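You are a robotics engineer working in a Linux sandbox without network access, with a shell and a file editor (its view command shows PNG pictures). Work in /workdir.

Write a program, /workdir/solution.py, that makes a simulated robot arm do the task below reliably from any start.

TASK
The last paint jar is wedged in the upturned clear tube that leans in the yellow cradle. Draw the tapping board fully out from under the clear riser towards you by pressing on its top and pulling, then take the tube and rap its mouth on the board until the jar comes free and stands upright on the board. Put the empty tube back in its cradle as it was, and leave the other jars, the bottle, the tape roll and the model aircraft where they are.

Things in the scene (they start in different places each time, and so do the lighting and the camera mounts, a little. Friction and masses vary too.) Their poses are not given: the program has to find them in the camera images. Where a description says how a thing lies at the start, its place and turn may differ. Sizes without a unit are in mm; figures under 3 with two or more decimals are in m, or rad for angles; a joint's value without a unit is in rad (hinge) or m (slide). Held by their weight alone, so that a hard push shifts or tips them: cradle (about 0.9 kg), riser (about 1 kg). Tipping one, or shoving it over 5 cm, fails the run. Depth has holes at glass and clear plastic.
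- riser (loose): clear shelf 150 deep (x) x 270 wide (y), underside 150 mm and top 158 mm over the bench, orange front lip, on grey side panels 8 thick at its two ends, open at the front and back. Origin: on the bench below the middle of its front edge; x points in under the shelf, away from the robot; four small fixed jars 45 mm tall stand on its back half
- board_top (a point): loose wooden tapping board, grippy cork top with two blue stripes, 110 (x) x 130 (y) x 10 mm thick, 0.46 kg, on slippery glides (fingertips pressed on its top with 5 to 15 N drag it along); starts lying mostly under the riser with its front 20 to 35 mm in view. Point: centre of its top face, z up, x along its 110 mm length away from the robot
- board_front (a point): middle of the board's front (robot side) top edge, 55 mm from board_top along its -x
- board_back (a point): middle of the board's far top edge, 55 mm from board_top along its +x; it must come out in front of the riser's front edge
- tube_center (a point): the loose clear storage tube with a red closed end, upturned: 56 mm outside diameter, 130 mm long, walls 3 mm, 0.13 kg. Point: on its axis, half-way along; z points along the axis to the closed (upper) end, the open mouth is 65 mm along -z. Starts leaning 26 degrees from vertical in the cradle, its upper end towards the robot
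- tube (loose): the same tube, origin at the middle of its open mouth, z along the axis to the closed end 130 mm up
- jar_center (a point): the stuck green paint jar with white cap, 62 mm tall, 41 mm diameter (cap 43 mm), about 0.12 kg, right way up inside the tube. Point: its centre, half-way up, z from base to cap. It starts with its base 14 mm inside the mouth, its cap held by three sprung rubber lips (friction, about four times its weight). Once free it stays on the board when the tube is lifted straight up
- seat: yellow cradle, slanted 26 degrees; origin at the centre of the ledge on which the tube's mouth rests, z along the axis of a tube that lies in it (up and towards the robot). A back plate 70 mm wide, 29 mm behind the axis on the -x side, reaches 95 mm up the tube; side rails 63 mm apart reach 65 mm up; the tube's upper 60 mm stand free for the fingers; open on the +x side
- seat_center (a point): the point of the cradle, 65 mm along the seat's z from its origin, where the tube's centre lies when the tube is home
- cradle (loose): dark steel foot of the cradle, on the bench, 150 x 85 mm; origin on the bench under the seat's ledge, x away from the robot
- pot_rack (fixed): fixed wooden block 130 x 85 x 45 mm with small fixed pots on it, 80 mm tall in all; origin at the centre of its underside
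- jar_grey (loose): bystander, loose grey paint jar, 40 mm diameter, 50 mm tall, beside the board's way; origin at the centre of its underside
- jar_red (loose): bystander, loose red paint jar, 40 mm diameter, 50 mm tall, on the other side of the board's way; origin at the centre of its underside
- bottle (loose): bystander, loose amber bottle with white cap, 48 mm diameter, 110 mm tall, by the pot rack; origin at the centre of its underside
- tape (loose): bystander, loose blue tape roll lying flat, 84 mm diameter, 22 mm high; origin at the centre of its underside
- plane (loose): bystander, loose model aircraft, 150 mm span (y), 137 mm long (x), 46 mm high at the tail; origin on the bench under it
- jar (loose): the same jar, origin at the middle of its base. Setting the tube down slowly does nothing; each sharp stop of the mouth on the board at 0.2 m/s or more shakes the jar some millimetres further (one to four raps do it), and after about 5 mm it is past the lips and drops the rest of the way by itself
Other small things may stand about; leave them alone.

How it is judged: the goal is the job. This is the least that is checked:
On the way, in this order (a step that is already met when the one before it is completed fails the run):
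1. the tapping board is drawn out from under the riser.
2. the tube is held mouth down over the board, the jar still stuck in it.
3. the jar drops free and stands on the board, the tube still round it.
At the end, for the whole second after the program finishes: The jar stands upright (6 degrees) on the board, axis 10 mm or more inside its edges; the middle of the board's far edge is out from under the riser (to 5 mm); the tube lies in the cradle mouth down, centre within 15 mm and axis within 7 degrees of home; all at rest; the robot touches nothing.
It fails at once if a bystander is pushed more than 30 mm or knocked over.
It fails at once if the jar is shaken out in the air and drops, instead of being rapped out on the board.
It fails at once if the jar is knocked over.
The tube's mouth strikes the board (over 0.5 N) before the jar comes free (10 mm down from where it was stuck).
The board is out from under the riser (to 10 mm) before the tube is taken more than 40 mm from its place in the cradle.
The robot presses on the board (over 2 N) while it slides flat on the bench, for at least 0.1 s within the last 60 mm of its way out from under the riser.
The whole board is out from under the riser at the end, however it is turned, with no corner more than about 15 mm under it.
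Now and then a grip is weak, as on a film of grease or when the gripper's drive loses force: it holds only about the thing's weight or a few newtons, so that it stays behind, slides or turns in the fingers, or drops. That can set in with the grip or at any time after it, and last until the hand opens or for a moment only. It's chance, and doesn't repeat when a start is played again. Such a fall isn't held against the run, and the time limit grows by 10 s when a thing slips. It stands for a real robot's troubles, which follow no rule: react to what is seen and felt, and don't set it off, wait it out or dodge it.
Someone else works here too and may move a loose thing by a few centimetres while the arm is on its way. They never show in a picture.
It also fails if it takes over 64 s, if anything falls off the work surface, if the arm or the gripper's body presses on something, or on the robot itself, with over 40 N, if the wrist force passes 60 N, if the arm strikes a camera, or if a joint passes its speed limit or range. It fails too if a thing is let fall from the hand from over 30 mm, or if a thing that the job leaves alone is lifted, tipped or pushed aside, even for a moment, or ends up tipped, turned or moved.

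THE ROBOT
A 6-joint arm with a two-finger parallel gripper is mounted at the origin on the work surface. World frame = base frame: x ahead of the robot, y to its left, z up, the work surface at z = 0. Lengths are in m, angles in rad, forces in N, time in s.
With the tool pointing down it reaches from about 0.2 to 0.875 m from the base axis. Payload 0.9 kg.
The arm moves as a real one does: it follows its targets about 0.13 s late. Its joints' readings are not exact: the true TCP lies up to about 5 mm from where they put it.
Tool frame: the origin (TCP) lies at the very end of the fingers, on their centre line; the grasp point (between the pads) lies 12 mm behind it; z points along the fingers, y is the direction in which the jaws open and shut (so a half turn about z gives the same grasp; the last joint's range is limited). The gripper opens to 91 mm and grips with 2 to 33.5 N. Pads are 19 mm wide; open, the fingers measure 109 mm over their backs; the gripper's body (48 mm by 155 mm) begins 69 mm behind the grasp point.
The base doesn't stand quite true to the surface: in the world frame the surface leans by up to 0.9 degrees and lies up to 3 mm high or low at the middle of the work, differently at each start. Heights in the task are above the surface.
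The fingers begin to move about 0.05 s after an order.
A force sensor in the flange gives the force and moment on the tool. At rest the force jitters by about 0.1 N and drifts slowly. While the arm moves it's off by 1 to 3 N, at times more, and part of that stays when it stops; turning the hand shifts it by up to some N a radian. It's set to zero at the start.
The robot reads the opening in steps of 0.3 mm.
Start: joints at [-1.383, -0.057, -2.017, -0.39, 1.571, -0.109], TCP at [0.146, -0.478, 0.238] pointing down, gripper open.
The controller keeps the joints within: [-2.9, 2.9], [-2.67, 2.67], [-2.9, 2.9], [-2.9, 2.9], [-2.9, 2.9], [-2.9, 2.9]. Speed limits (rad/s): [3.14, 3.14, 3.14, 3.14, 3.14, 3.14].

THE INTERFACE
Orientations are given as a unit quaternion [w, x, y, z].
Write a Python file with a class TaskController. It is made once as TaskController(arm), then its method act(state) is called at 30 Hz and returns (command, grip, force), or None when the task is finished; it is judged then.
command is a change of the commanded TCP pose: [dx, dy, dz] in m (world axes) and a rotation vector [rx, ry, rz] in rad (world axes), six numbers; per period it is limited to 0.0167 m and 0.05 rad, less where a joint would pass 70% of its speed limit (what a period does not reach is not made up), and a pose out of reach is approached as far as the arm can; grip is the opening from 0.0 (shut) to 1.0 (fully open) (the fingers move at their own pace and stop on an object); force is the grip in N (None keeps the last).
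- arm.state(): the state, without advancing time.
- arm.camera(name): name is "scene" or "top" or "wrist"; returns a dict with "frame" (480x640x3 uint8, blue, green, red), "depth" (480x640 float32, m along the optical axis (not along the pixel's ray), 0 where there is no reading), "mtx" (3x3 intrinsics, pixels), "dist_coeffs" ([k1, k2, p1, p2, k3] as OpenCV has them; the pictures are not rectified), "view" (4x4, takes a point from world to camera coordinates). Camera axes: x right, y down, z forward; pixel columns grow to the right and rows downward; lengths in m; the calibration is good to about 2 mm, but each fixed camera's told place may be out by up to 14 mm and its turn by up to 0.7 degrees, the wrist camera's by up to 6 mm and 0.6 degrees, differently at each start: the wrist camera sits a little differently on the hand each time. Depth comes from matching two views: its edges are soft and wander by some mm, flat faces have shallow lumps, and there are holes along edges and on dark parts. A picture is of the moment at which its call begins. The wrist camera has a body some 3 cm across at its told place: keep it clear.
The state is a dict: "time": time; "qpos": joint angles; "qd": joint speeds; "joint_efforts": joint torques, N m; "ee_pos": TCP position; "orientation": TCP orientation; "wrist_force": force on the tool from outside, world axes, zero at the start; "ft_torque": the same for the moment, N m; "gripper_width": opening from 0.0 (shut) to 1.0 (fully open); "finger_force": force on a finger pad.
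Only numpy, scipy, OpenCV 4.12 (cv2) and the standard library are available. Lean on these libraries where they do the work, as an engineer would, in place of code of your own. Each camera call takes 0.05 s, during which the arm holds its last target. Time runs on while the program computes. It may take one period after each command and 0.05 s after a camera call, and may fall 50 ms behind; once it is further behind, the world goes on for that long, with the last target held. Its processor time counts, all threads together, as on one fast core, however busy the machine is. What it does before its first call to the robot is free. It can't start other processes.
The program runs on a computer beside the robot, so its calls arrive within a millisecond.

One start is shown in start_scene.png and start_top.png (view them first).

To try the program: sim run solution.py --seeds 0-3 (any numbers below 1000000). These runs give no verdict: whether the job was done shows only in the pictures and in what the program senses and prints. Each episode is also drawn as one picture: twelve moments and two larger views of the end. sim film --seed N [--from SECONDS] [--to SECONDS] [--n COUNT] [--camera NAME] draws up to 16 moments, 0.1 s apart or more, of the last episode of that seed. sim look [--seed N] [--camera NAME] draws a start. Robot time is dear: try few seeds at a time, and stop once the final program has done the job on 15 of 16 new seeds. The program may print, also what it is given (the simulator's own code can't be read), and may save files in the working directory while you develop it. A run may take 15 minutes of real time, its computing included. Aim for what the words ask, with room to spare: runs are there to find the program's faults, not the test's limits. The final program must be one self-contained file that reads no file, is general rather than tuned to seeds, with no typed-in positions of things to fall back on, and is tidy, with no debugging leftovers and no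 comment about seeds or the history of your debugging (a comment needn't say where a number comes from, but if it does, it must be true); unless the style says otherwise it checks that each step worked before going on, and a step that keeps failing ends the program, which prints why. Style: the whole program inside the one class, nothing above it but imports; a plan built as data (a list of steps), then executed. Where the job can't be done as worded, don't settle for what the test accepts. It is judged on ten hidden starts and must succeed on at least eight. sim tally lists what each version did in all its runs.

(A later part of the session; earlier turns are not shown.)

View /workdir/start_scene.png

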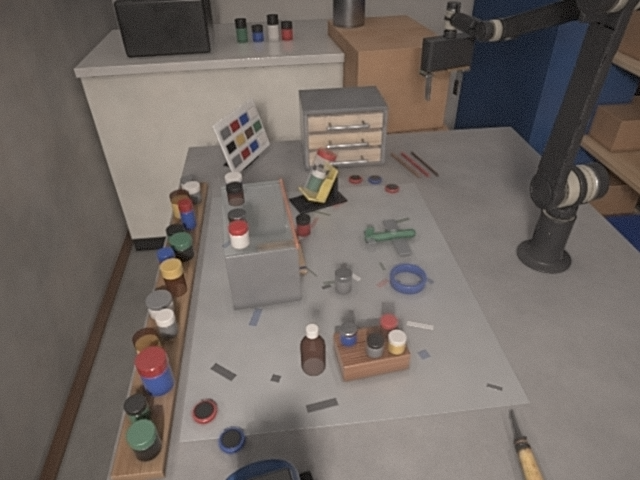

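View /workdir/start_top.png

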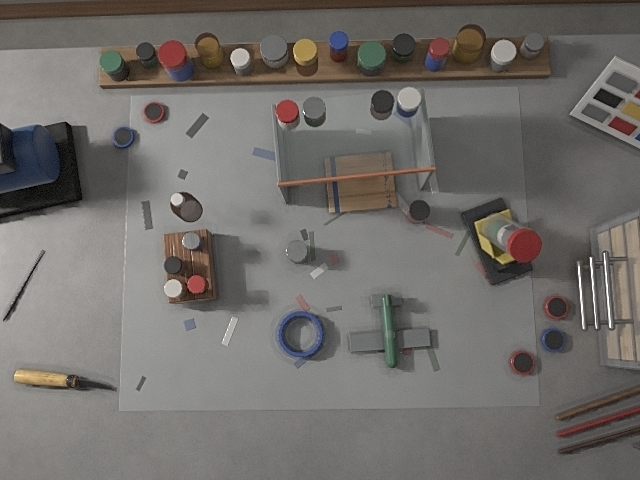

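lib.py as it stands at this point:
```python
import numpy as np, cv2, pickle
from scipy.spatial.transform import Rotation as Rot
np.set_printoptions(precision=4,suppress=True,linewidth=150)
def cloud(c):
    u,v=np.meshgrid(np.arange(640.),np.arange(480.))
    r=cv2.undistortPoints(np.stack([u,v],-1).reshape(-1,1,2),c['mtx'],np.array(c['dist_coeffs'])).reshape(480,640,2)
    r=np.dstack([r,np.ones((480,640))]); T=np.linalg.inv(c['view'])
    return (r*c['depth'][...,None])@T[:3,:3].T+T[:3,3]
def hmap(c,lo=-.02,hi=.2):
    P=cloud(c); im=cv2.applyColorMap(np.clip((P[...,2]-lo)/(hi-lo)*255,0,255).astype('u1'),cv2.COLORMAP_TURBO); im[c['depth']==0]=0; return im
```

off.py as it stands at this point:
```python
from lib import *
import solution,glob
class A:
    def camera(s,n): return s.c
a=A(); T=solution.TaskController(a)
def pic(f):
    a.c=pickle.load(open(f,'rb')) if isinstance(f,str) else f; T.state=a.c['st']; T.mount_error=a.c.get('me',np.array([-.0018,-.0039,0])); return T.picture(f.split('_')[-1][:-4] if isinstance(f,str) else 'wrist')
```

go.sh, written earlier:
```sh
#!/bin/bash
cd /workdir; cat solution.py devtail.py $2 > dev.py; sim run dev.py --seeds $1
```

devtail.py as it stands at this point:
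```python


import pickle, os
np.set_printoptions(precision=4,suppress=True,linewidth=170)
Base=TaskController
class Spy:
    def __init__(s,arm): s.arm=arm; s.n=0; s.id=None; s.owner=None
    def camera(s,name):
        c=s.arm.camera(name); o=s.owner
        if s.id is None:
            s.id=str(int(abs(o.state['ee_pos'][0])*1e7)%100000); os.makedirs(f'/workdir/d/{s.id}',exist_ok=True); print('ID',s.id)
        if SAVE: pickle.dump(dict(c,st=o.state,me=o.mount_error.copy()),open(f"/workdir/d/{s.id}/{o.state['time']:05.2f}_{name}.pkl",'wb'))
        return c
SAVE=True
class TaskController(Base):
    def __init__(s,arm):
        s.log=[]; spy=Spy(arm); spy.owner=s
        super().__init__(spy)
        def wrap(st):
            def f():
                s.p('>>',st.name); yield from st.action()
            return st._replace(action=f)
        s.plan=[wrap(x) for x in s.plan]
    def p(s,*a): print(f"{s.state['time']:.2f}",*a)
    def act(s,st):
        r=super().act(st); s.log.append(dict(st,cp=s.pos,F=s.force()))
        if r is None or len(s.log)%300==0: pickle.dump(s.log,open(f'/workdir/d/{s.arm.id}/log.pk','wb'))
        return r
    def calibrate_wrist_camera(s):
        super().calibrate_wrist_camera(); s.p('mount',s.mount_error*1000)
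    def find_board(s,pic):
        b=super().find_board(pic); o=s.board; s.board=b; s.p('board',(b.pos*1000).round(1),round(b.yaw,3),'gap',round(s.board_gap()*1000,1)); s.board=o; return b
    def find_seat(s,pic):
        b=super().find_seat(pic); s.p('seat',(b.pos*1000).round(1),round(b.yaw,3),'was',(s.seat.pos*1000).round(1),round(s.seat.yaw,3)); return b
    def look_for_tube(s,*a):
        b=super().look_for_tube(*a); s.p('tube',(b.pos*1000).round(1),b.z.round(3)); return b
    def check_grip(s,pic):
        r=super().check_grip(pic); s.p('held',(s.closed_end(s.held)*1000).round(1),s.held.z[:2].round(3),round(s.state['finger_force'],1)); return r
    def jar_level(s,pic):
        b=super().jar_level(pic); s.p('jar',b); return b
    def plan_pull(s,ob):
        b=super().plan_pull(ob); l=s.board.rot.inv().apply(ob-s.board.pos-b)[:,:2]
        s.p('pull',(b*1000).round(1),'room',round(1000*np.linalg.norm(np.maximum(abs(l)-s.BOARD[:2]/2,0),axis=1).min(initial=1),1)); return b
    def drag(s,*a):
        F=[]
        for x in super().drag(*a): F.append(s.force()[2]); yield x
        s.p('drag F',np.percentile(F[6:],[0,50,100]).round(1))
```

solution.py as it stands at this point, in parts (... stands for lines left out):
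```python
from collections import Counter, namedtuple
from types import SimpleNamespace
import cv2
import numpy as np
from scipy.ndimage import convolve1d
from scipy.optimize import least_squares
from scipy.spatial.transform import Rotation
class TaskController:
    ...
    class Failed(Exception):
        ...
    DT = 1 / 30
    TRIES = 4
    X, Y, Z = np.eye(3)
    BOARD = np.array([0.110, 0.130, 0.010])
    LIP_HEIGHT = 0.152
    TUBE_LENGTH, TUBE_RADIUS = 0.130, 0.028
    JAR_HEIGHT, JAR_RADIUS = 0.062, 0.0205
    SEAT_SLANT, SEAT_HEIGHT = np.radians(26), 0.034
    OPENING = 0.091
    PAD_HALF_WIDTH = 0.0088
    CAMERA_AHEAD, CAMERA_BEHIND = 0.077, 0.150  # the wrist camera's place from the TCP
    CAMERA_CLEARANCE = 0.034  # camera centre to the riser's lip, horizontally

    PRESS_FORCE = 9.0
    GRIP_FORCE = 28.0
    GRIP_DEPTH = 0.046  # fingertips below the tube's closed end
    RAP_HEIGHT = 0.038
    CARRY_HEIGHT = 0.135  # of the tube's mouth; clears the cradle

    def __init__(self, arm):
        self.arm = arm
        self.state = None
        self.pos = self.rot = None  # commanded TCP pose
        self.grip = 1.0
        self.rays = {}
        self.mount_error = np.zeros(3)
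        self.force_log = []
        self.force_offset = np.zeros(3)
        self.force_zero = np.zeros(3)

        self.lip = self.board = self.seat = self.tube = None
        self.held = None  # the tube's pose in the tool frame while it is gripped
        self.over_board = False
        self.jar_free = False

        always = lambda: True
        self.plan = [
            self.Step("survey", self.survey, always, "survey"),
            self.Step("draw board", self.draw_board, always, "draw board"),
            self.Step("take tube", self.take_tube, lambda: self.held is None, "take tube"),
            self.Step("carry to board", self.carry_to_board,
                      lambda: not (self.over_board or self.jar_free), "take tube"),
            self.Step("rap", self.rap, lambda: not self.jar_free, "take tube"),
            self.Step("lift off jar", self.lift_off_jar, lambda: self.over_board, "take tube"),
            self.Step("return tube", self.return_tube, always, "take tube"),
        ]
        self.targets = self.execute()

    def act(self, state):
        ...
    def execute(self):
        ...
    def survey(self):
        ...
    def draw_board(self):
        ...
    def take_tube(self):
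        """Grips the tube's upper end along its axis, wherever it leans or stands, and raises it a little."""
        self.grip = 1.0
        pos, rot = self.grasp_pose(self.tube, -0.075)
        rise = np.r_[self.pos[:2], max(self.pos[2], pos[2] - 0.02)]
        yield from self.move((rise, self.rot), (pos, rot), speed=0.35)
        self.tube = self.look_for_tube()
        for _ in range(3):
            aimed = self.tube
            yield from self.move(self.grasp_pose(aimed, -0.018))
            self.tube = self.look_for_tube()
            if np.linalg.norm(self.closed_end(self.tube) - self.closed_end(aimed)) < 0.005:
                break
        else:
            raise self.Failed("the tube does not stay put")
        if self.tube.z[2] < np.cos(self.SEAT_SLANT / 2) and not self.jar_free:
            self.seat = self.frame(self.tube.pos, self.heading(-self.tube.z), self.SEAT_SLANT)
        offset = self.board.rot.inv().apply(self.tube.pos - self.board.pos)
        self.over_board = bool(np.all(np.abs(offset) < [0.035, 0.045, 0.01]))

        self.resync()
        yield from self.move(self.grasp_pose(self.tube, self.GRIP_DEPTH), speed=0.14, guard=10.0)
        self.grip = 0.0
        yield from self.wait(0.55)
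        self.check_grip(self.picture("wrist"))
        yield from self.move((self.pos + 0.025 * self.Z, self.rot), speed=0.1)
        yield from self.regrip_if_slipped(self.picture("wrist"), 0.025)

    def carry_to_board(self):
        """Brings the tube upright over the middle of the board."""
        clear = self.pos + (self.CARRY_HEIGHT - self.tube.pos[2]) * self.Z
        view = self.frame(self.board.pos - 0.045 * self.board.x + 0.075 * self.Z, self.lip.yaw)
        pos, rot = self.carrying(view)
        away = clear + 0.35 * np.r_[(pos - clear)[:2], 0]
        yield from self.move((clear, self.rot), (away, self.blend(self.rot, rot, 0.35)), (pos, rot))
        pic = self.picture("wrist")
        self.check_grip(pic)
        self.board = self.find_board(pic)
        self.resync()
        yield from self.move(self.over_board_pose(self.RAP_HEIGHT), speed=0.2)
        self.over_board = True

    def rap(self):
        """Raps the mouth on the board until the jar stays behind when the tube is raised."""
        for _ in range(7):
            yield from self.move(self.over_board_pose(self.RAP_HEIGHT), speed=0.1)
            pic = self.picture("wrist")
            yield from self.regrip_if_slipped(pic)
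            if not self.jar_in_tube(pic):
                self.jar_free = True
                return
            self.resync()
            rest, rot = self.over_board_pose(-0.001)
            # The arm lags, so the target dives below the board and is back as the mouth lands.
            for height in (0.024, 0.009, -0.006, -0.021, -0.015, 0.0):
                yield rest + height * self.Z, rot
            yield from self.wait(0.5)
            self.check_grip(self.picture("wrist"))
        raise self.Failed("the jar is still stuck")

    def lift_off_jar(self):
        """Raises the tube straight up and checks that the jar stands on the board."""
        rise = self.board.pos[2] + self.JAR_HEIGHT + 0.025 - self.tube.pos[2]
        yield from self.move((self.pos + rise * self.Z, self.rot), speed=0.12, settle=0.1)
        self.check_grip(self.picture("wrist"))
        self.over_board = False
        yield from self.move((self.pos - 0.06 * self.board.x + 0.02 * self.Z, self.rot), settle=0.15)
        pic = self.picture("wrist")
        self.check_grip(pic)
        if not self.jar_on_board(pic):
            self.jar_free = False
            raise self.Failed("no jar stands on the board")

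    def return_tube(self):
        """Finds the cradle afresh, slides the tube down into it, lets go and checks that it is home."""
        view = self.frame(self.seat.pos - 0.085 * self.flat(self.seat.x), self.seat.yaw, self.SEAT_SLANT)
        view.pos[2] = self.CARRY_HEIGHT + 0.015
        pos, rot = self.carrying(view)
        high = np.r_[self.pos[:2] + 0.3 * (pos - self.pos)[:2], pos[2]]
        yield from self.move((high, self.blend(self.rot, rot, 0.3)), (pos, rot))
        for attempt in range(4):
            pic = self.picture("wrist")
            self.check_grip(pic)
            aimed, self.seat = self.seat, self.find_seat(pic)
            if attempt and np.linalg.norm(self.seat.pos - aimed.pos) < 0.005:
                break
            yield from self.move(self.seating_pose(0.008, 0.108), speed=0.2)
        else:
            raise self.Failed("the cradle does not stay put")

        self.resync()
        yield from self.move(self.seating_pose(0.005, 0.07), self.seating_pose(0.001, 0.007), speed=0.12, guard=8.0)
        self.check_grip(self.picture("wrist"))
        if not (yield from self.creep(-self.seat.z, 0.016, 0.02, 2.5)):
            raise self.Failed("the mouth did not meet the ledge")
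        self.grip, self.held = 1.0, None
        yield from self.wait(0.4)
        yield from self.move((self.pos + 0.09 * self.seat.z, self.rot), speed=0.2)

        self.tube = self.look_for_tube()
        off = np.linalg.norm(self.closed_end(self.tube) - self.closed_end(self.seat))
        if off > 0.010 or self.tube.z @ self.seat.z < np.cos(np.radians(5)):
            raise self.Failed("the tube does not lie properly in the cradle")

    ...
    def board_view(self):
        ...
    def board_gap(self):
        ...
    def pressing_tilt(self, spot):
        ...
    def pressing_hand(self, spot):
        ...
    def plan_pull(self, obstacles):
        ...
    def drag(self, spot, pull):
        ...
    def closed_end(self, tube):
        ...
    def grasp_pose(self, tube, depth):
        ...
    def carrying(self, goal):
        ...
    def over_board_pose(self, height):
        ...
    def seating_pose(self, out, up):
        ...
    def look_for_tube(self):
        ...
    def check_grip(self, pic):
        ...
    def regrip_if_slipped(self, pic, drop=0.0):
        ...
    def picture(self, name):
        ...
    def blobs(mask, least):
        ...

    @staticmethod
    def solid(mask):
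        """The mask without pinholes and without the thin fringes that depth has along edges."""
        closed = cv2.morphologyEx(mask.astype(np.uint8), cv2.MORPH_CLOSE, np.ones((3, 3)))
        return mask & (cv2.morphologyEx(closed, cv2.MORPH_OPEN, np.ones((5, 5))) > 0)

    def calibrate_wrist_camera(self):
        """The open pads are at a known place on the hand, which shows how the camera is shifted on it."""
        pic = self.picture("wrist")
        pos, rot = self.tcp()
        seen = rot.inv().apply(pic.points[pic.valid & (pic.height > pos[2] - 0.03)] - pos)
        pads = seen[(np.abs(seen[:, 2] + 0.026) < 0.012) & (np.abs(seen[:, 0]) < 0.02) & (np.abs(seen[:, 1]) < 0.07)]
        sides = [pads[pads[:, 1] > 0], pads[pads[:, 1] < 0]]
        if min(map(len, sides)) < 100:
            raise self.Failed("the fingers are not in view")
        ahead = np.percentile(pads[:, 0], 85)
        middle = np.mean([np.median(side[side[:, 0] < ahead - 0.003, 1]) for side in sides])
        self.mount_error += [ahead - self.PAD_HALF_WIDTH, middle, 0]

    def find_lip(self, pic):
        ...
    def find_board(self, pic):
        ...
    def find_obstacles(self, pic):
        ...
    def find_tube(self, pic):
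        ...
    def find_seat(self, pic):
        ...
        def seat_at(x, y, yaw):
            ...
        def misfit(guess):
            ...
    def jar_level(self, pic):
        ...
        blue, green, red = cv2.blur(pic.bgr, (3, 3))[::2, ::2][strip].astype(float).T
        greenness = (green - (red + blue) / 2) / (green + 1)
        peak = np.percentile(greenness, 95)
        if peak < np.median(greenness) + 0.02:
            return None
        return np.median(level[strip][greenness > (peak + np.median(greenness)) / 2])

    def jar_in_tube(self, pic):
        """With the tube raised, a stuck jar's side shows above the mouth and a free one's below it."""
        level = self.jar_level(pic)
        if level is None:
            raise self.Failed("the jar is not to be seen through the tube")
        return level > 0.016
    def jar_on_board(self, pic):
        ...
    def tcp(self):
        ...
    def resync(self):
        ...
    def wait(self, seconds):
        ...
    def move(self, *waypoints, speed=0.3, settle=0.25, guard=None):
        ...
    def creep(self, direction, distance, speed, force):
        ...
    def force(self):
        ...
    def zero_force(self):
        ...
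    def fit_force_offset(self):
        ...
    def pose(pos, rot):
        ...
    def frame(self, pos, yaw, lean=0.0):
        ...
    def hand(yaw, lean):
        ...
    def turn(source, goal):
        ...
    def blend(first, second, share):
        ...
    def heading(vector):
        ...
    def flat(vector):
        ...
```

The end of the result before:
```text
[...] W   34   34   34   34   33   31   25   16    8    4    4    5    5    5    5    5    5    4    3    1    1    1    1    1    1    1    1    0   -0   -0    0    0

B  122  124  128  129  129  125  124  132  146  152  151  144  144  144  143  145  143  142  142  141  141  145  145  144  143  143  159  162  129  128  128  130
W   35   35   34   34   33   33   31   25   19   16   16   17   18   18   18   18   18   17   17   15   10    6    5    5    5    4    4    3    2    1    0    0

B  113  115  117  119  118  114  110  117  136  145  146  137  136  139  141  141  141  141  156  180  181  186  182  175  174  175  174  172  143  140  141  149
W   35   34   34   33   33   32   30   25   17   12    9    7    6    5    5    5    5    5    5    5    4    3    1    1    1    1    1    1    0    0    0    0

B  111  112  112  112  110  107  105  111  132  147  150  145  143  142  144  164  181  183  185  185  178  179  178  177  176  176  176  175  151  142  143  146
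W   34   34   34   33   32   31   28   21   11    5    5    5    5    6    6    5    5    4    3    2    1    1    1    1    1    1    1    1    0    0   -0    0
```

```bash
cd /workdir; cat > edit1.py <<'E'
import re
s=open('solution.py').read()
def rep(a,b):
    global s
    assert s.count(a)==1,(s.count(a),a); s=s.replace(a,b)
def fn(name,new):
    global s
    m=re.search(r'    def '+name+r'\(.*?(?=\n    (def |@|# ---))',s,re.S); assert m,name
    s=s[:m.start()]+new.strip('\n')+'\n'+s[m.end():] if new else s[:m.start()]+s[m.end()+1:]
rep('''        self.check_grip(self.picture("wrist"))
        yield from self.move((self.pos + 0.025 * self.Z, self.rot), speed=0.1)
        yield from self.regrip_if_slipped(self.picture("wrist"), 0.025)
''','''        self.check_grip(self.picture("wrist"))
        rest = self.tube
        if not self.grip_weak():
            yield from self.move((self.pos + 0.02 * self.Z, self.rot), speed=0.1, settle=0.15)
        yield from self.insist_on_grip(self.picture("wrist"), rest)
''')
fn('rap','''
    def rap(self):
        """Raps the mouth on the board until the jar seems to stay behind when the tube is raised."""
        rest = self.upright_on_board(self.tube.pos)
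        for count in range(self.RAPS + 1):
            yield from self.move(self.carrying(rest, up=self.RAP_HEIGHT), speed=0.1)
            pic = self.picture("wrist")
            yield from self.insist_on_grip(pic, rest)
            if count == self.RAPS or (self.rapped and self.jar_left_behind(pic)):
                return
            self.resync()
            landing, rot = self.carrying(rest, up=-0.001)
            # The arm lags, so the target dives below the board and is back as the mouth lands.
            for height in (0.024, 0.009, -0.006, -0.021, -0.015, 0.0):
                yield landing + height * self.Z, rot
            self.rapped = True
            yield from self.wait(0.5)
            yield from self.insist_on_grip(self.picture("wrist"), rest)
''')
rep('''        yield from self.move(self.over_board_pose(self.RAP_HEIGHT), speed=0.2)
        self.over_board = True
''','''        yield from self.move(self.carrying(self.upright_on_board(self.board.pos), up=self.RAP_HEIGHT), speed=0.2)
        self.check_grip(self.picture("wrist"))
        self.over_board, self.rapped = True, False
''')
rep('''        if not self.jar_on_board(pic):
            self.jar_free = False
            raise self.Failed("no jar stands on the board")
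''','''        self.jar_free = self.jar_on_board(pic)
        if not self.jar_free:
            raise self.Failed("no jar stands on the board yet")
''')
rep('''        self.jar_free = False

        always''','''        self.rapped = False
        self.jar_free = False

        always''')
rep("    RAP_HEIGHT = 0.038\n","    RAP_HEIGHT = 0.038\n    RAPS = 3  # before the tube is lifted right off to look\n")
rep('''self.move(self.seating_pose(0.008, 0.108), speed=0.2)''','''self.move(self.carrying(self.seat, out=0.008, up=0.108), speed=0.2)''')
rep('''        yield from self.move(self.seating_pose(0.005, 0.07), self.seating_pose(0.001, 0.007), speed=0.12, guard=8.0)
        self.check_grip(self.picture("wrist"))
        if not (yield from self.creep(-self.seat.z, 0.016, 0.02, 2.5)):
            raise self.Failed("the mouth did not meet the ledge")
        self.grip, self.held = 1.0, None
        yield from self.wait(0.4)
''','''        yield from self.move(self.carrying(self.seat, out=0.005, up=0.07),
                             self.carrying(self.seat, out=0.001, up=0.001), speed=0.12, guard=8.0)
        yield from self.let_go()
''')
fn('carrying','''
    def carrying(self, goal, out=0.0, up=0.0):
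        """The TCP pose that puts the held tube at the frame goal, shifted along that frame's x and z."""
        rot = goal.rot * self.hand(0, 0)
        rot = self.turn(rot.apply(self.held.z), goal.z) * rot
        return goal.pos + out * goal.x + up * goal.z - rot.apply(self.held.pos), rot
''')
fn('over_board_pose','''
    def upright_on_board(self, point):
        """The frame of a tube that stands on the board below point."""
        foot = point - ((point - self.board.pos) @ self.board.z) * self.board.z
        return self.pose(foot, self.turn(self.Z, self.board.z) * Rotation.from_euler("z", self.lip.yaw))
''')
fn('seating_pose','')
fn('regrip_if_slipped','''
    def grip_weak(self):
        return self.state["finger_force"] < self.GRIP_FORCE / 2

    def insist_on_grip(self, pic, rest):
        """If the grip is weak or the tube has shifted in it, sets the tube down at rest and lets go."""
        self.check_grip(pic)
        depth = -self.closed_end(self.held)[2]
        straight = -self.held.z[2] > np.cos(np.radians(6))
        if abs(depth - self.GRIP_DEPTH) < 0.008 and straight and not self.grip_weak():
            return
        if self.tube.pos[2] - rest.pos[2] > 0.003:
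            pos, rot = self.tcp()
            turn = self.turn(self.tube.z, rest.z)
            self.resync()
            yield from self.move((rest.pos + turn.apply(pos - self.tube.pos), turn * rot), speed=0.1)
        self.tube = rest
        yield from self.let_go()
        raise self.Failed("the grip is weak or the tube has slipped in it")

    def let_go(self):
        self.grip, self.held = 1.0, None
        yield from self.wait(0.45)
''')
fn('jar_level','')
fn('jar_in_tube','''
    def jar_left_behind(self, pic):
        """With the tube raised for a rap, a free jar's white cap shows where a stuck jar's side would."""
        eye = pic.camera[:3, 3] - self.tube.pos
        facing = eye - (eye @ self.tube.z) * self.tube.z
        facing /= np.linalg.norm(facing)
        rays = pic.rays[::2, ::2] @ pic.camera[:3, :3].T
        hits = eye + rays * ((self.JAR_RADIUS - eye @ facing) / np.minimum(rays @ facing, -1e-6))[..., None]
        level = hits @ self.tube.z
        strip = np.abs(hits @ np.cross(self.tube.z, facing)) < 0.01
        blue = pic.bgr[::2, ::2, 0]
        upper, lower = (np.median(blue[strip & (np.abs(level - at) < 0.01)]) for at in (0.042, -0.013))
        return upper > 1.1 * lower
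''')
open('solution.py','w').write(s)
d=open('devtail.py').read()
d=d.replace("def jar_level(s,pic):\n        b=super().jar_level(pic); s.p('jar',b); return b","def jar_left_behind(s,pic):\n        b=super().jar_left_behind(pic); s.p('jar left',b); return b")
d=d.replace("    def calibrate_w","    def grip_weak(s):\n        return super().grip_weak()\n    def calibrate_w")
d=d.replace("s.log.append(dict(st,cp=s.pos,F=s.force()))","s.log.append(dict(st,cp=s.pos,F=s.force()))\n        w=s.held is not None and st['finger_force']<14\n        if w!=getattr(s,'w',False): s.p('WEAK' if w else 'weak over',round(st['finger_force'],1))\n        s.w=w")
open('devtail.py','w').write(d)
E
python3 edit1.py; rm -rf d/66095 d/46346 d/68988; ./go.sh 2-6
```

```text
seed 2: ran (26.22 s)
  peaks (forces smoothed over 0.04 s; joint_speed as a share of its limit): {'wrist_N': 11.41, 'joint_speed': 0.39}
  printed:
    0.00 >> survey
    ID 68988
    0.00 mount [-3.7099  0.9212  0.    ]
    2.37 >> draw board
    2.37 board [661.6  38.5  13.9] -0.212 gap -77.7
    3.75 board [661.2  39.6  13.2] -0.222 gap -90.9
    3.75 pull [-107.1    5.1   -1. ] room 18.5
    6.57 drag F [ 3.   7.6 10.5]
    7.73 board [556.6  41.1  12.9] -0.202 gap 14.2
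    7.73 >> take tube
    9.38 tube [ 527.5 -279.8   33.1] [-0.427  0.108  0.898]
    10.23 tube [ 528.  -278.6   33. ] [-0.43   0.106  0.897]
    11.92 held [  1.2   0.3 -46.4] [-0.001 -0.001] 28.0
    12.67 held [  0.8   0.2 -46.4] [ 0.002 -0.001] 28.0
    12.67 >> carry to board
    14.68 held [  0.8   0.1 -46.3] [-0.002 -0.002] 28.0
    14.68 board [557.3  40.4  12.9] -0.203 gap 13.7
    15.63 held [  0.9   0.3 -46.3] [-0.002 -0.002] 28.0
    15.63 >> rap
    15.63 held [  1.   -0.8 -46.3] [0.001 0.003] 28.0
    16.43 held [  1.6  -1.4 -48.3] [ 0.004 -0.002] 28.0
    17.48 held [  0.8  -1.4 -48.3] [ 0.003 -0.004] 28.0
    17.48 jar left True
    17.48 >> lift off jar
    18.40 held [  1.9  -0.1 -48.3] [ 0.005 -0.002] 28.0
    19.15 held [  1.6  -1.6 -48.3] [ 0.005 -0.003] 28.0
    19.15 >> return tube
    20.87 held [  2.2  -1.2 -48.3] [ 0.005 -0.003] 28.0
    20.87 seat [ 528.8 -280.3   34. ] -0.255 was [ 528.  -278.6   33. ] -0.241
    21.78 held [  1.9  -1.6 -48.3] [ 0.004 -0.002] 28.0
    21.78 seat [ 530.2 -279.9   33.9] -0.259 was [ 528.8 -280.3   34. ] -0.255
    24.87 tube [ 527.  -281.8   33.1] [-0.429  0.11   0.897]
    24.9 s: done; the jar stands on the board and the tube is home.
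seed 3: ran (23.15 s)
  peaks (forces smoothed over 0.04 s; joint_speed as a share of its limit): {'wrist_N': 9.48, 'joint_speed': 0.38}
  printed:
    0.00 >> survey
    ID 72762
    0.00 mount [1.2463 0.2885 0.    ]
    2.23 >> draw board
    2.23 board [643.3 -59.   15.1] -0.04 gap -77.8
    3.62 board [643.6 -58.7  14.5] -0.043 gap -84.2
    3.62 pull [-92.3   3.9  -1.6] room 7.9
    6.37 drag F [ 3.9  7.6 10. ]
    7.53 board [554.4 -53.8  13.9] -0.049 gap 4.4
    7.53 >> take tube
    8.92 tube [ 467.7 -227.    34.3] [-0.449 -0.004  0.893]
    9.77 tube [ 468.3 -226.5   34.5] [-0.452 -0.007  0.892]
    11.45 held [  0.9  -0.1 -46.2] [-0.001  0.002] 28.0
    12.20 held [  0.4  -0.2 -46.2] [0.003 0.002] 28.0
    12.20 >> carry to board
    13.78 held [  0.9   0.3 -46.2] [0.001 0.001] 28.0
    13.78 board [556.6 -54.1  14.1] -0.053 gap 3.2
    14.73 held [  0.4  -0.1 -46.1] [0.    0.002] 28.0
    14.73 >> rap
    14.73 held [  0.6  -0.2 -46.1] [-0.     0.002] 28.0
    15.53 held [  1.6  -0.1 -48. ] [ 0.    -0.001] 28.0
    16.58 held [  1.9  -0.3 -48. ] [ 0.002 -0.003] 28.0
    16.58 jar left True
    16.58 >> lift off jar
    17.50 held [  2.3   0.  -48.1] [ 0.002 -0.003] 28.0
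    18.25 held [  1.3  -0.5 -48.1] [ 0.002 -0.001] 28.0
    18.25 >> return tube
    19.70 held [  1.1  -0.1 -48.1] [ 0.002 -0.003] 28.0
    19.70 seat [ 466.  -227.7   35.5] -0.015 was [ 468.3 -226.5   34.5] 0.015
    20.58 held [  0.8   0.  -48.1] [ 0.002 -0.002] 28.0
    20.6 s: 'return tube' failed: the cradle is not in view
    20.73 >> return tube
    21.50 held [  1.3   0.6 -48.1] [ 0.003 -0.002] 28.0
    21.5 s: 'return tube' failed: the cradle is not in view
    21.65 >> return tube
    21.65 held [  1.2  -0.2 -48.1] [ 0.003 -0.003] 28.0
    21.6 s: 'return tube' failed: the cradle is not in view
    21.80 >> return tube
    21.80 held [  1.2   0.1 -48.1] [ 0.002 -0.002] 28.0
    21.8 s: 'return tube' failed: the cradle is not in view
    Stopping: 'return tube' failed 4 times.
seed 4: ran (27.88 s)
  peaks (forces smoothed over 0.04 s; joint_speed as a share of its limit): {'wrist_N': 9.62, 'joint_speed': 0.4}
  printed:
    0.00 >> survey
    ID 48328
    0.00 mount [1.8788 0.2583 0.    ]
    2.27 >> draw board
    2.27 board [693.  -23.3  11.2] -0.188 gap -94.6
    3.68 board [693.7 -23.6  11.2] -0.187 gap -88.4
    3.68 pull [-102.9   19.4    0.5] room 21.3
    6.30 drag F [5.1 7.3 9.9]
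    7.47 board [591.7  -4.5  11.4] -0.182 gap 15.4
    7.47 >> take tube
    8.98 tube [571.9 267.2  35. ] [-0.435  0.005  0.901]
    9.83 tube [571.7 266.9  34.9] [-0.433  0.006  0.902]
    11.48 held [  2.7  -1.3 -46.2] [0. 0.] 28.0
    12.20 held [  2.1  -1.4 -46.1] [ 0.002 -0.001] 28.0
    12.20 >> carry to board
    14.05 held [  1.4   0.1 -46.1] [-0.002 -0.002] 28.0
    14.05 board [591.3  -4.4  11.2] -0.185 gap 15.1
    15.00 held [  1.6   0.1 -46.1] [-0.001 -0.   ] 28.0
    15.00 >> rap
    15.68 held [  1.5  -0.1 -46.1] [0.001 0.   ] 28.0
    16.43 held [  3.2  -1.8 -48.2] [ 0.003 -0.005] 28.0
    17.48 held [  4.   -1.6 -48.2] [ 0.006 -0.006] 28.0
    17.48 jar left False
    18.23 held [  4.2  -2.1 -49.7] [ 0.006 -0.016] 27.9
    19.28 held [  4.6  -2.1 -49.6] [ 0.005 -0.015] 27.9
    19.28 jar left True
    19.28 >> lift off jar
    20.20 held [  4.2  -1.8 -49.7] [ 0.005 -0.015] 27.9
    20.95 held [  3.7  -2.  -49.7] [ 0.006 -0.015] 27.9
    20.95 >> return tube
    22.53 held [  3.9  -1.8 -49.7] [ 0.006 -0.016] 27.9
    22.53 seat [573.8 266.9  35.8] -0.023 was [571.7 266.9  34.9] -0.013
    23.45 held [  3.9  -1.7 -49.7] [ 0.004 -0.014] 27.9
    23.45 seat [574.7 266.7  35.7] -0.012 was [573.8 266.9  35.8] -0.023
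    26.53 tube [571.8 265.8  34.9] [-0.434  0.004  0.901]
    26.5 s: done; the jar stands on the board and the tube is home.
seed 5: ran (26.35 s)
  peaks (forces smoothed over 0.04 s; joint_speed as a share of its limit): {'wrist_N': 9.06, 'joint_speed': 0.36}
  printed:
    0.00 >> survey
    ID 65786
    0.00 mount [4.9265 1.611  0.    ]
    2.43 >> draw board
    2.43 board [679.2  66.4  12.5] -0.157 gap -80.6
    3.82 board [678.9  67.2  11.7] -0.162 gap -82.5
    3.82 pull [-98.2   7.3  -0.6] room 21.3
    6.53 drag F [5.2 7.8 9.9]
    7.70 board [582.6  70.7  11.7] -0.162 gap 13.8
    7.70 >> take tube
    9.38 tube [ 519.5 -256.7   31.1] [-0.435  0.076  0.897]
    10.23 tube [ 519.  -256.5   30.6] [-0.431  0.077  0.899]
    11.92 held [  0.2   0.2 -46. ] [-0.001  0.001] 28.0
    12.67 held [  0.9   0.5 -46. ] [0.002 0.001] 28.0
    12.67 >> carry to board
    14.75 held [  0.1   0.2 -46. ] [0.001 0.001] 28.0
    14.75 board [582.7  70.   11.6] -0.157 gap 13.5
    15.70 held [ -0.2   0.3 -45.9] [-0.     0.001] 28.0
    15.70 >> rap
    15.70 held [ -0.   -0.8 -45.9] [-0.001  0.008] 28.0
    16.50 held [  1.9  -1.1 -47.9] [0.002 0.003] 28.0
    17.55 held [  2.7  -1.2 -47.9] [0.004 0.003] 28.0
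    17.55 jar left True
    17.55 >> lift off jar
    18.47 held [  1.6  -1.6 -47.9] [0.001 0.005] 28.0
    19.22 held [  1.7  -1.4 -47.9] [0.002 0.003] 28.0
    19.22 >> return tube
    21.00 held [  2.2  -1.4 -47.9] [0.002 0.003] 28.0
    21.00 seat [ 520.8 -256.3   32.1] -0.178 was [ 519.  -256.5   30.6] -0.176
    21.92 held [  2.5  -1.4 -47.9] [0.003 0.003] 28.0
    21.92 seat [ 522.1 -255.9   32. ] -0.192 was [ 520.8 -256.3   32.1] -0.178
    25.00 tube [ 518.5 -257.4   30.7] [-0.432  0.077  0.898]
    25.0 s: done; the jar stands on the board and the tube is home.
seed 6: ran (26.35 s)
  peaks (forces smoothed over 0.04 s; joint_speed as a share of its limit): {'wrist_N': 10.33, 'joint_speed': 0.44}
  printed:
    0.00 >> survey
    ID 46544
    0.00 mount [0.5063 2.0159 0.    ]
    2.17 >> draw board
    2.17 board [643.9 -35.4  18.1] -0.065 gap -91.0
    3.58 board [643.7 -35.2  17.7] -0.072 gap -90.7
    3.58 pull [-106.5    7.6    0.9] room 23.7
    6.53 drag F [ 4.5  7.5 10. ]
    7.70 board [540.3 -27.5  19.4] -0.077 gap 12.6
    7.70 >> take tube
    9.25 tube [ 458.4 -247.7   42.4] [-0.414 -0.105  0.904]
    10.10 tube [ 458.4 -247.8   42.4] [-0.414 -0.104  0.904]
    11.78 held [  2.1  -0.1 -46.3] [0.    0.003] 28.0
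    12.50 held [  1.4  -0.4 -46.3] [0.003 0.002] 28.0
    12.50 >> carry to board
    14.22 held [  1.5  -0.2 -46.3] [-0.001  0.003] 28.0
    14.22 board [542.4 -27.7  19.6] -0.079 gap 11.5
    15.20 held [  1.7   0.  -46.3] [0.    0.002] 28.0
    15.20 >> rap
    15.88 held [  1.4   0.  -46.3] [0.001 0.003] 28.0
    16.63 held [  2.5   0.1 -48.4] [ 0.005 -0.003] 28.0
    17.68 held [  2.5  -0.3 -48.4] [ 0.001 -0.003] 28.0
    17.68 jar left True
    17.68 >> lift off jar
    18.60 held [  2.6  -0.4 -48.4] [ 0.003 -0.003] 28.0
    19.35 held [  2.6  -0.4 -48.4] [ 0.003 -0.003] 28.0
    19.35 >> return tube
    21.00 held [  1.9  -0.  -48.4] [ 0.004 -0.002] 28.0
    21.00 seat [ 459.2 -247.5   42.6] 0.249 was [ 458.4 -247.8   42.4] 0.246
    21.92 held [  2.1   0.  -48.4] [ 0.005 -0.002] 28.0
    21.92 seat [ 461.1 -246.6   43. ] 0.259 was [ 459.2 -247.5   42.6] 0.249
    25.00 tube [ 458.2 -248.1   42.3] [-0.414 -0.104  0.904]
    25.0 s: done; the jar stands on the board and the tube is home.
seed 2 drawn, picture: /workdir/pics/film_13_2.png
seed 3 drawn, picture: /workdir/pics/film_13_3.png
seed 4 drawn, picture: /workdir/pics/film_13_4.png
seed 5 drawn, picture: /workdir/pics/film_13_5.png
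seed 6 drawn, picture: /workdir/pics/film_13_6.png
5 run
```

```bash
cd /workdir; cat > mont.py <<'E'
import sys,glob
from lib import *
fs=[]
for a in sys.argv[1:]:
    i,lo,hi=a.split(':'); fs+=[f for f in sorted(glob.glob(f'd/{i}/*.pkl')) if float(lo)<=float(f.split('/')[-1][:5])<=float(hi)]
ims=[]
for f in fs:
    im=pickle.load(open(f,'rb'))['frame'].copy(); cv2.putText(im,f[2:-4],(10,25),0,.7,(0,255,255),2); ims.append(im)
while len(ims)%3: ims.append(ims[0]*0)
cv2.imwrite('m.png',np.vstack([np.hstack(ims[i:i+3]) for i in range(0,len(ims),3)]))
E
python3 mont.py 72762:2:8 72762:19:21.6; python3 -c "
from off import *
for t in ('19.70','20.58','21.50'):
  P=pic(f'd/72762/{t}_wrist.pkl'); m=P.valid&(P.height>.02)&(P.hue>15)&(P.hue<45)&(np.linalg.norm(P.points-[.467,-.227,.05],axis=-1)<.07); print(m.sum(),np.percentile(P.sat[m],[5,25,50,75,95]),np.percentile(P.hue[m],[5,50,95]))
"
```

View /workdir/m.png

View /workdir/pics/film_13_4.png

```text
8583 [ 97. 129. 134. 142. 152.] [20. 21. 22.]
3201 [ 76. 107. 126. 131. 134.] [20. 21. 22.]
8662 [ 97. 129. 134. 142. 152.] [20. 21. 22.]
```

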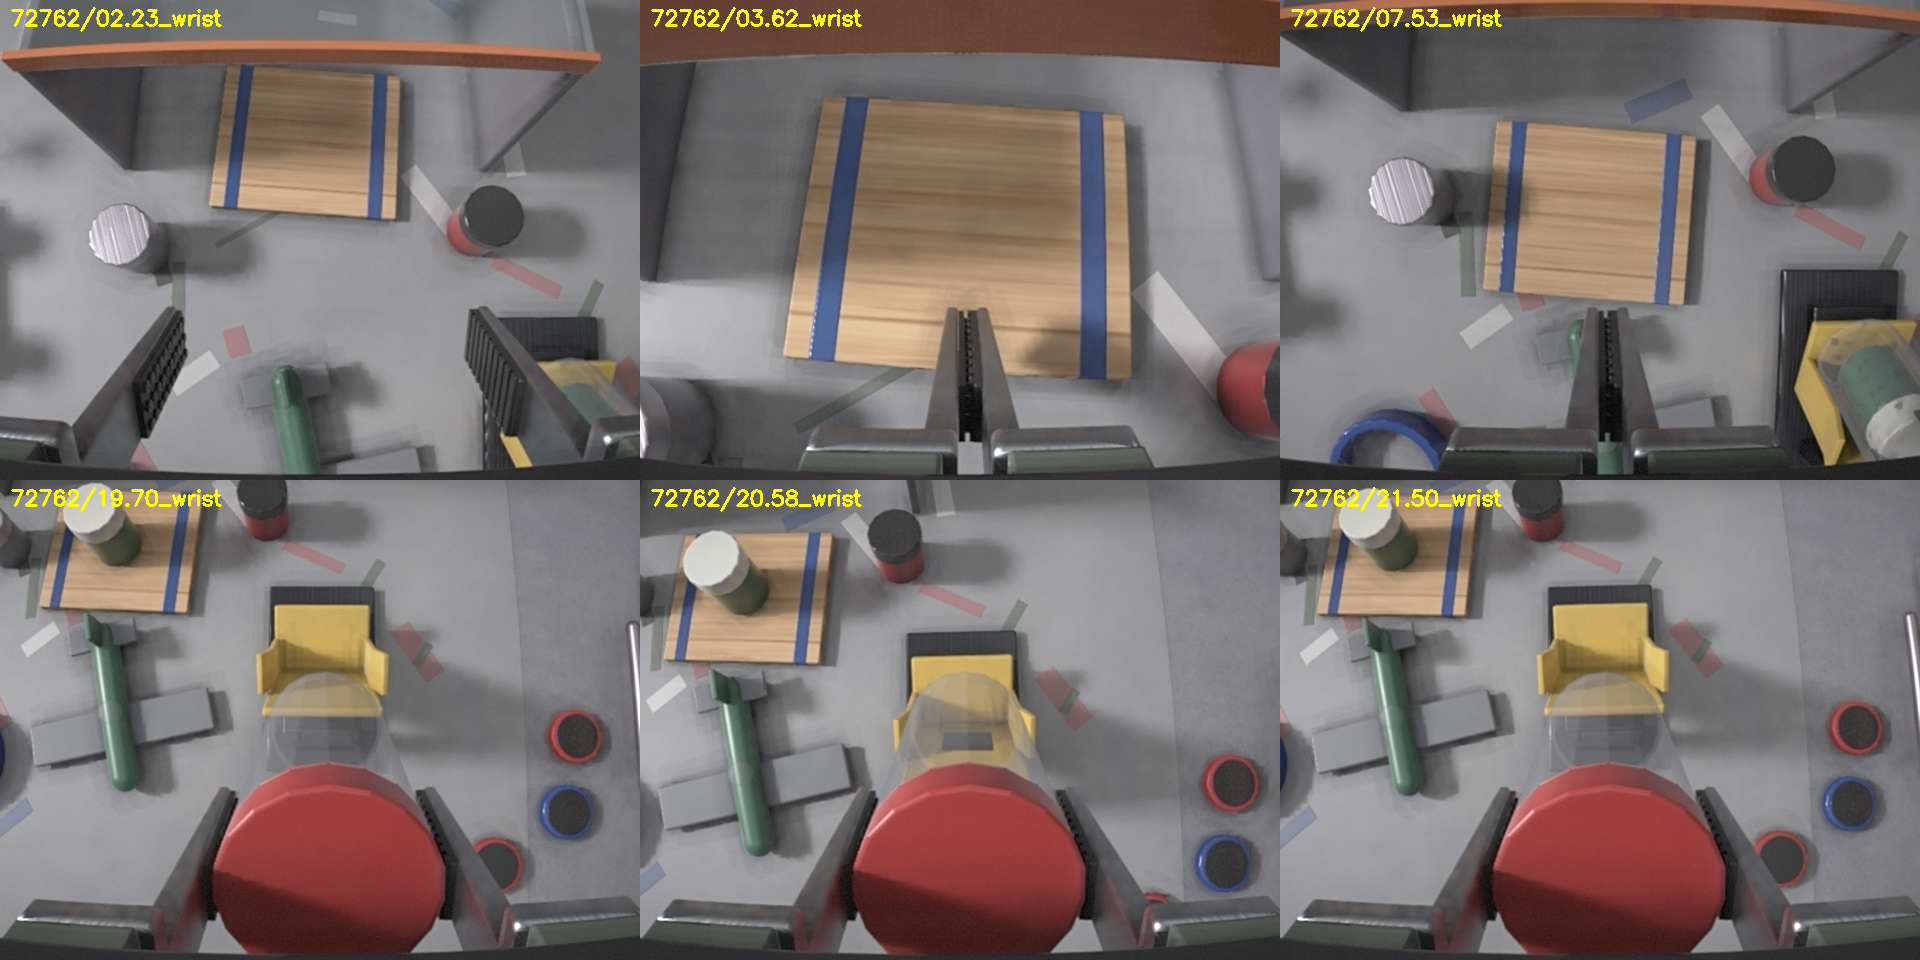

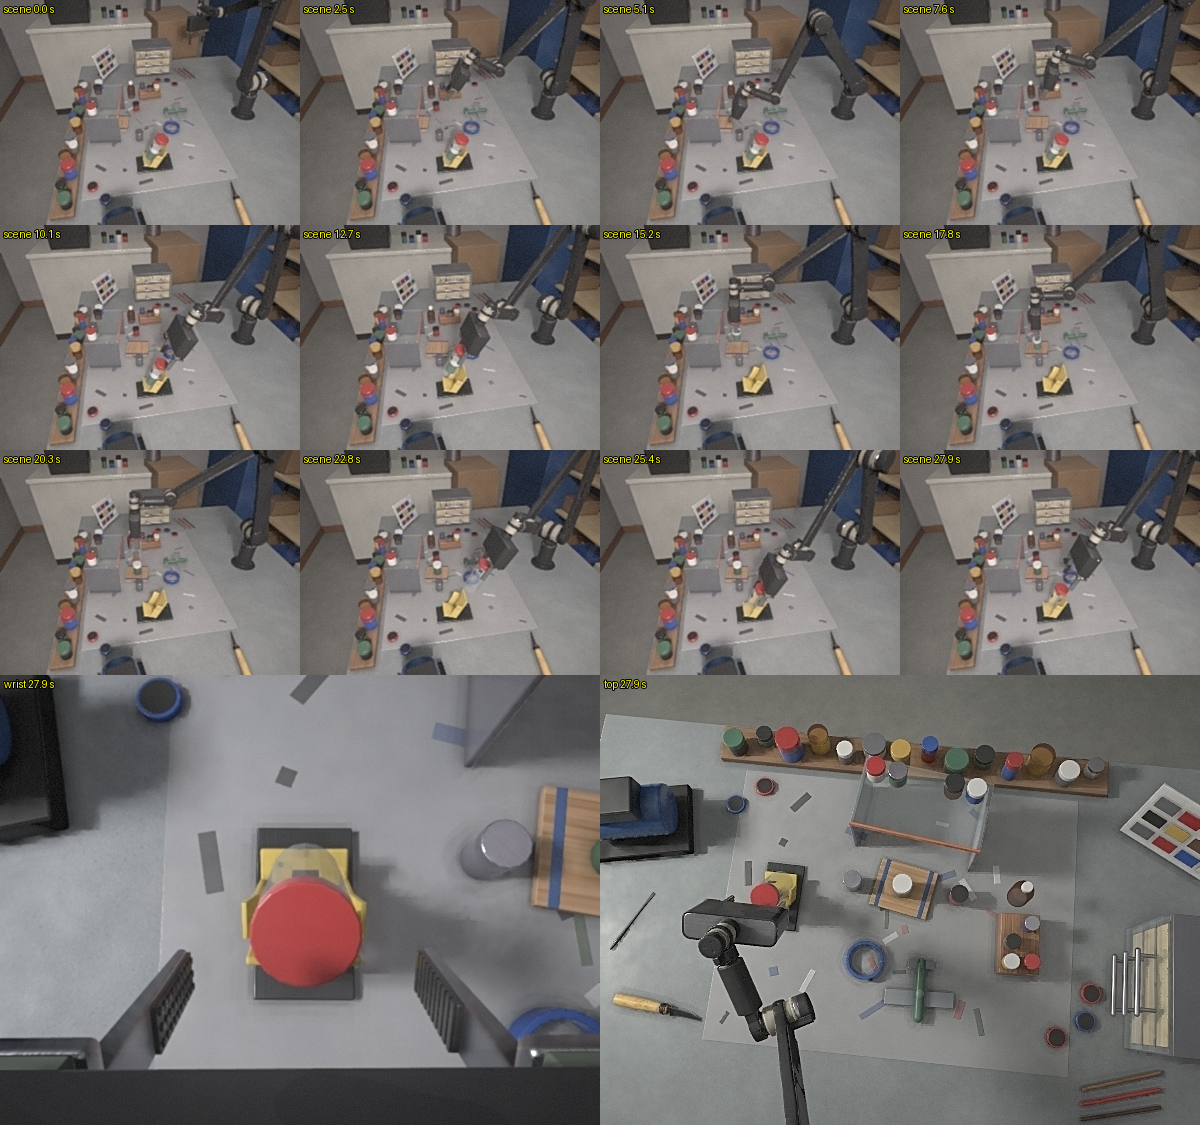

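```bash
cd /workdir; python3 -c "
from off import *
import os
q=lambda x:np.percentile(x,[3,50,97]).round()
for d in sorted(glob.glob('d/[0-9]*')):
  fs=sorted(glob.glob(d+'/*wrist.pkl')); print(d)
  P=pic(fs[1]); T.lip=T.find_lip(P); b=T.find_board(P)
  m=P.valid&(abs(P.height-.15)<.012)&(abs((P.points-T.lip.pos)@T.lip.x)<.01)&(abs((P.points-T.lip.pos)@T.lip.y)<.1); print(' lip',q(P.hue[m]),q(P.sat[m]),end='')
  m=P.valid&(np.linalg.norm(P.points-b.pos,axis=-1)<.04); print(' cork',q(P.hue[m]),q(P.sat[m]),end='')
  m=P.valid&(abs(P.height)<.002); print(' bench',q(P.sat[m]),end='')
  P=pic(fs[7]); t=T.find_tube(P); m=P.valid&(np.linalg.norm(P.points-T.closed_end(t),axis=-1)<.024); print(' red',q((P.hue[m].astype(int)+90)%180-90),q(P.sat[m]))
  P=pic(fs[-3]); m=P.valid&(P.height>.025)&(P.height<.11)&(np.linalg.norm((P.points-t.pos)[...,:2],axis=-1)<.05); print(' yellow',q(P.hue[m]),q(P.sat[m]))
"; python3 - <<'E'
import sys; sys.path.insert(0,'/workdir')
import os; os.chdir('/workdir')
from off import *
def cap(P,mode):
    red = P.valid & ((P.hue < 7) | (P.hue > 168)) & (P.sat > 100) & (P.height > 0.105)
    if mode: red=T.solid(red)
    blob=next(T.blobs(red,300)); face=P.points[blob].astype(float); face=face[::1+len(face)//6000]
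    for _ in range(6):
        mean=face.mean(0); axes=np.linalg.eigh(np.cov(face.T))[1].T; gap=abs((face-mean)@axes[0]); face=face[gap<3*np.median(gap)]
    f=1000*(face-mean)@axes[1:].T
    if mode==2: f=f[np.linalg.norm(f,axis=1)<np.percentile(np.linalg.norm(f,axis=1),99)]
    c,r=cv2.minEnclosingCircle(np.float32(f)); p,R=T.tcp()
    return np.r_[R.inv().apply(mean+np.array(c)@axes[1:]/1000-p)[:2]*1000,r].round(1)
for f in sorted(glob.glob('d/68988/*wrist.pkl'))[6:-1]:
    P=pic(f); print(f,cap(P,0),cap(P,1),cap(P,2))
E
```

```text
d/46544
 lip [10. 10. 11.] [ 97. 139. 146.] cork [14. 14. 15.] [76. 83. 92.] bench [ 2.  5. 16.] red [-1.  0.  1.] [131. 156. 166.]
 yellow [23. 24. 25.] [ 93. 129. 152.]
d/48328
 lip [7. 8. 9.] [ 94. 132. 148.] cork [13. 14. 14.] [ 84.  92. 103.] bench [ 4.  6. 13.] red [0. 0. 2.] [129. 157. 163.]
 yellow [21. 22. 23.] [ 96. 129. 143.]
d/65786
 lip [7. 8. 9.] [ 89. 132. 165.] cork [15. 15. 16.] [78. 84. 93.] bench [ 0.  3. 12.] red [0. 0. 1.] [147. 153. 159.]
 yellow [21. 22. 23.] [ 95. 126. 154.]
d/68988
 lip [ 9. 10. 11.] [ 94. 130. 147.] cork [14. 15. 16.] [ 86.  96. 106.] bench [ 3.  7. 10.] red [0. 1. 2.] [134. 152. 162.]
 yellow [22. 23. 24.] [ 91. 130. 150.]
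d/72762
 lip [ 7.  9. 10.] [ 85. 125. 148.] cork [14. 15. 15.] [ 84.  90. 102.] bench [ 2.  5. 13.] red [0. 0. 2.] [141. 155. 164.]
 yellow [20. 21. 22.] [ 95. 133. 151.]
d/68988/11.92_wrist.pkl [ 1.2  0.3 28.1] [ 0.5  0.4 28.4] [ 1.   0.1 28. ]
d/68988/12.67_wrist.pkl [ 1.3  0.2 28.3] [ 0.8  0.2 28.3] [ 1.3  0.2 28.3]
d/68988/14.68_wrist.pkl [ 0.8  0.1 28.4] [ 0.9 -0.1 28.4] [ 1.1  0.1 28.2]
d/68988/15.63_wrist.pkl [ 1.  -0.8 28.2] [ 0.7 -0.8 28.3] [ 0.8 -0.6 28.2]
d/68988/16.43_wrist.pkl [ 1.9 -1.4 29.6] [ 2.9 -1.2 29.8] [ 2.1  0.2 28.2]
d/68988/17.48_wrist.pkl [ 0.8 -1.4 29.7] [ 1.8 -1.6 29.6] [ 2.3  0.2 27.9]
d/68988/18.40_wrist.pkl [ 1.9 -0.1 28.3] [ 1.9 -0.2 28.2] [ 2.5  0.1 28. ]
d/68988/19.15_wrist.pkl [ 1.6 -1.6 29.8] [ 1.7 -1.5 29.7] [ 2.1  0.1 28. ]
d/68988/20.87_wrist.pkl [ 2.2 -1.2 30. ] [ 2.8 -1.2 29.8] [ 2.1  0.1 28. ]
d/68988/21.78_wrist.pkl [ 1.9 -1.6 29.6] [ 2.7 -1.4 29.6] [ 2.1  0.  28.1]
```

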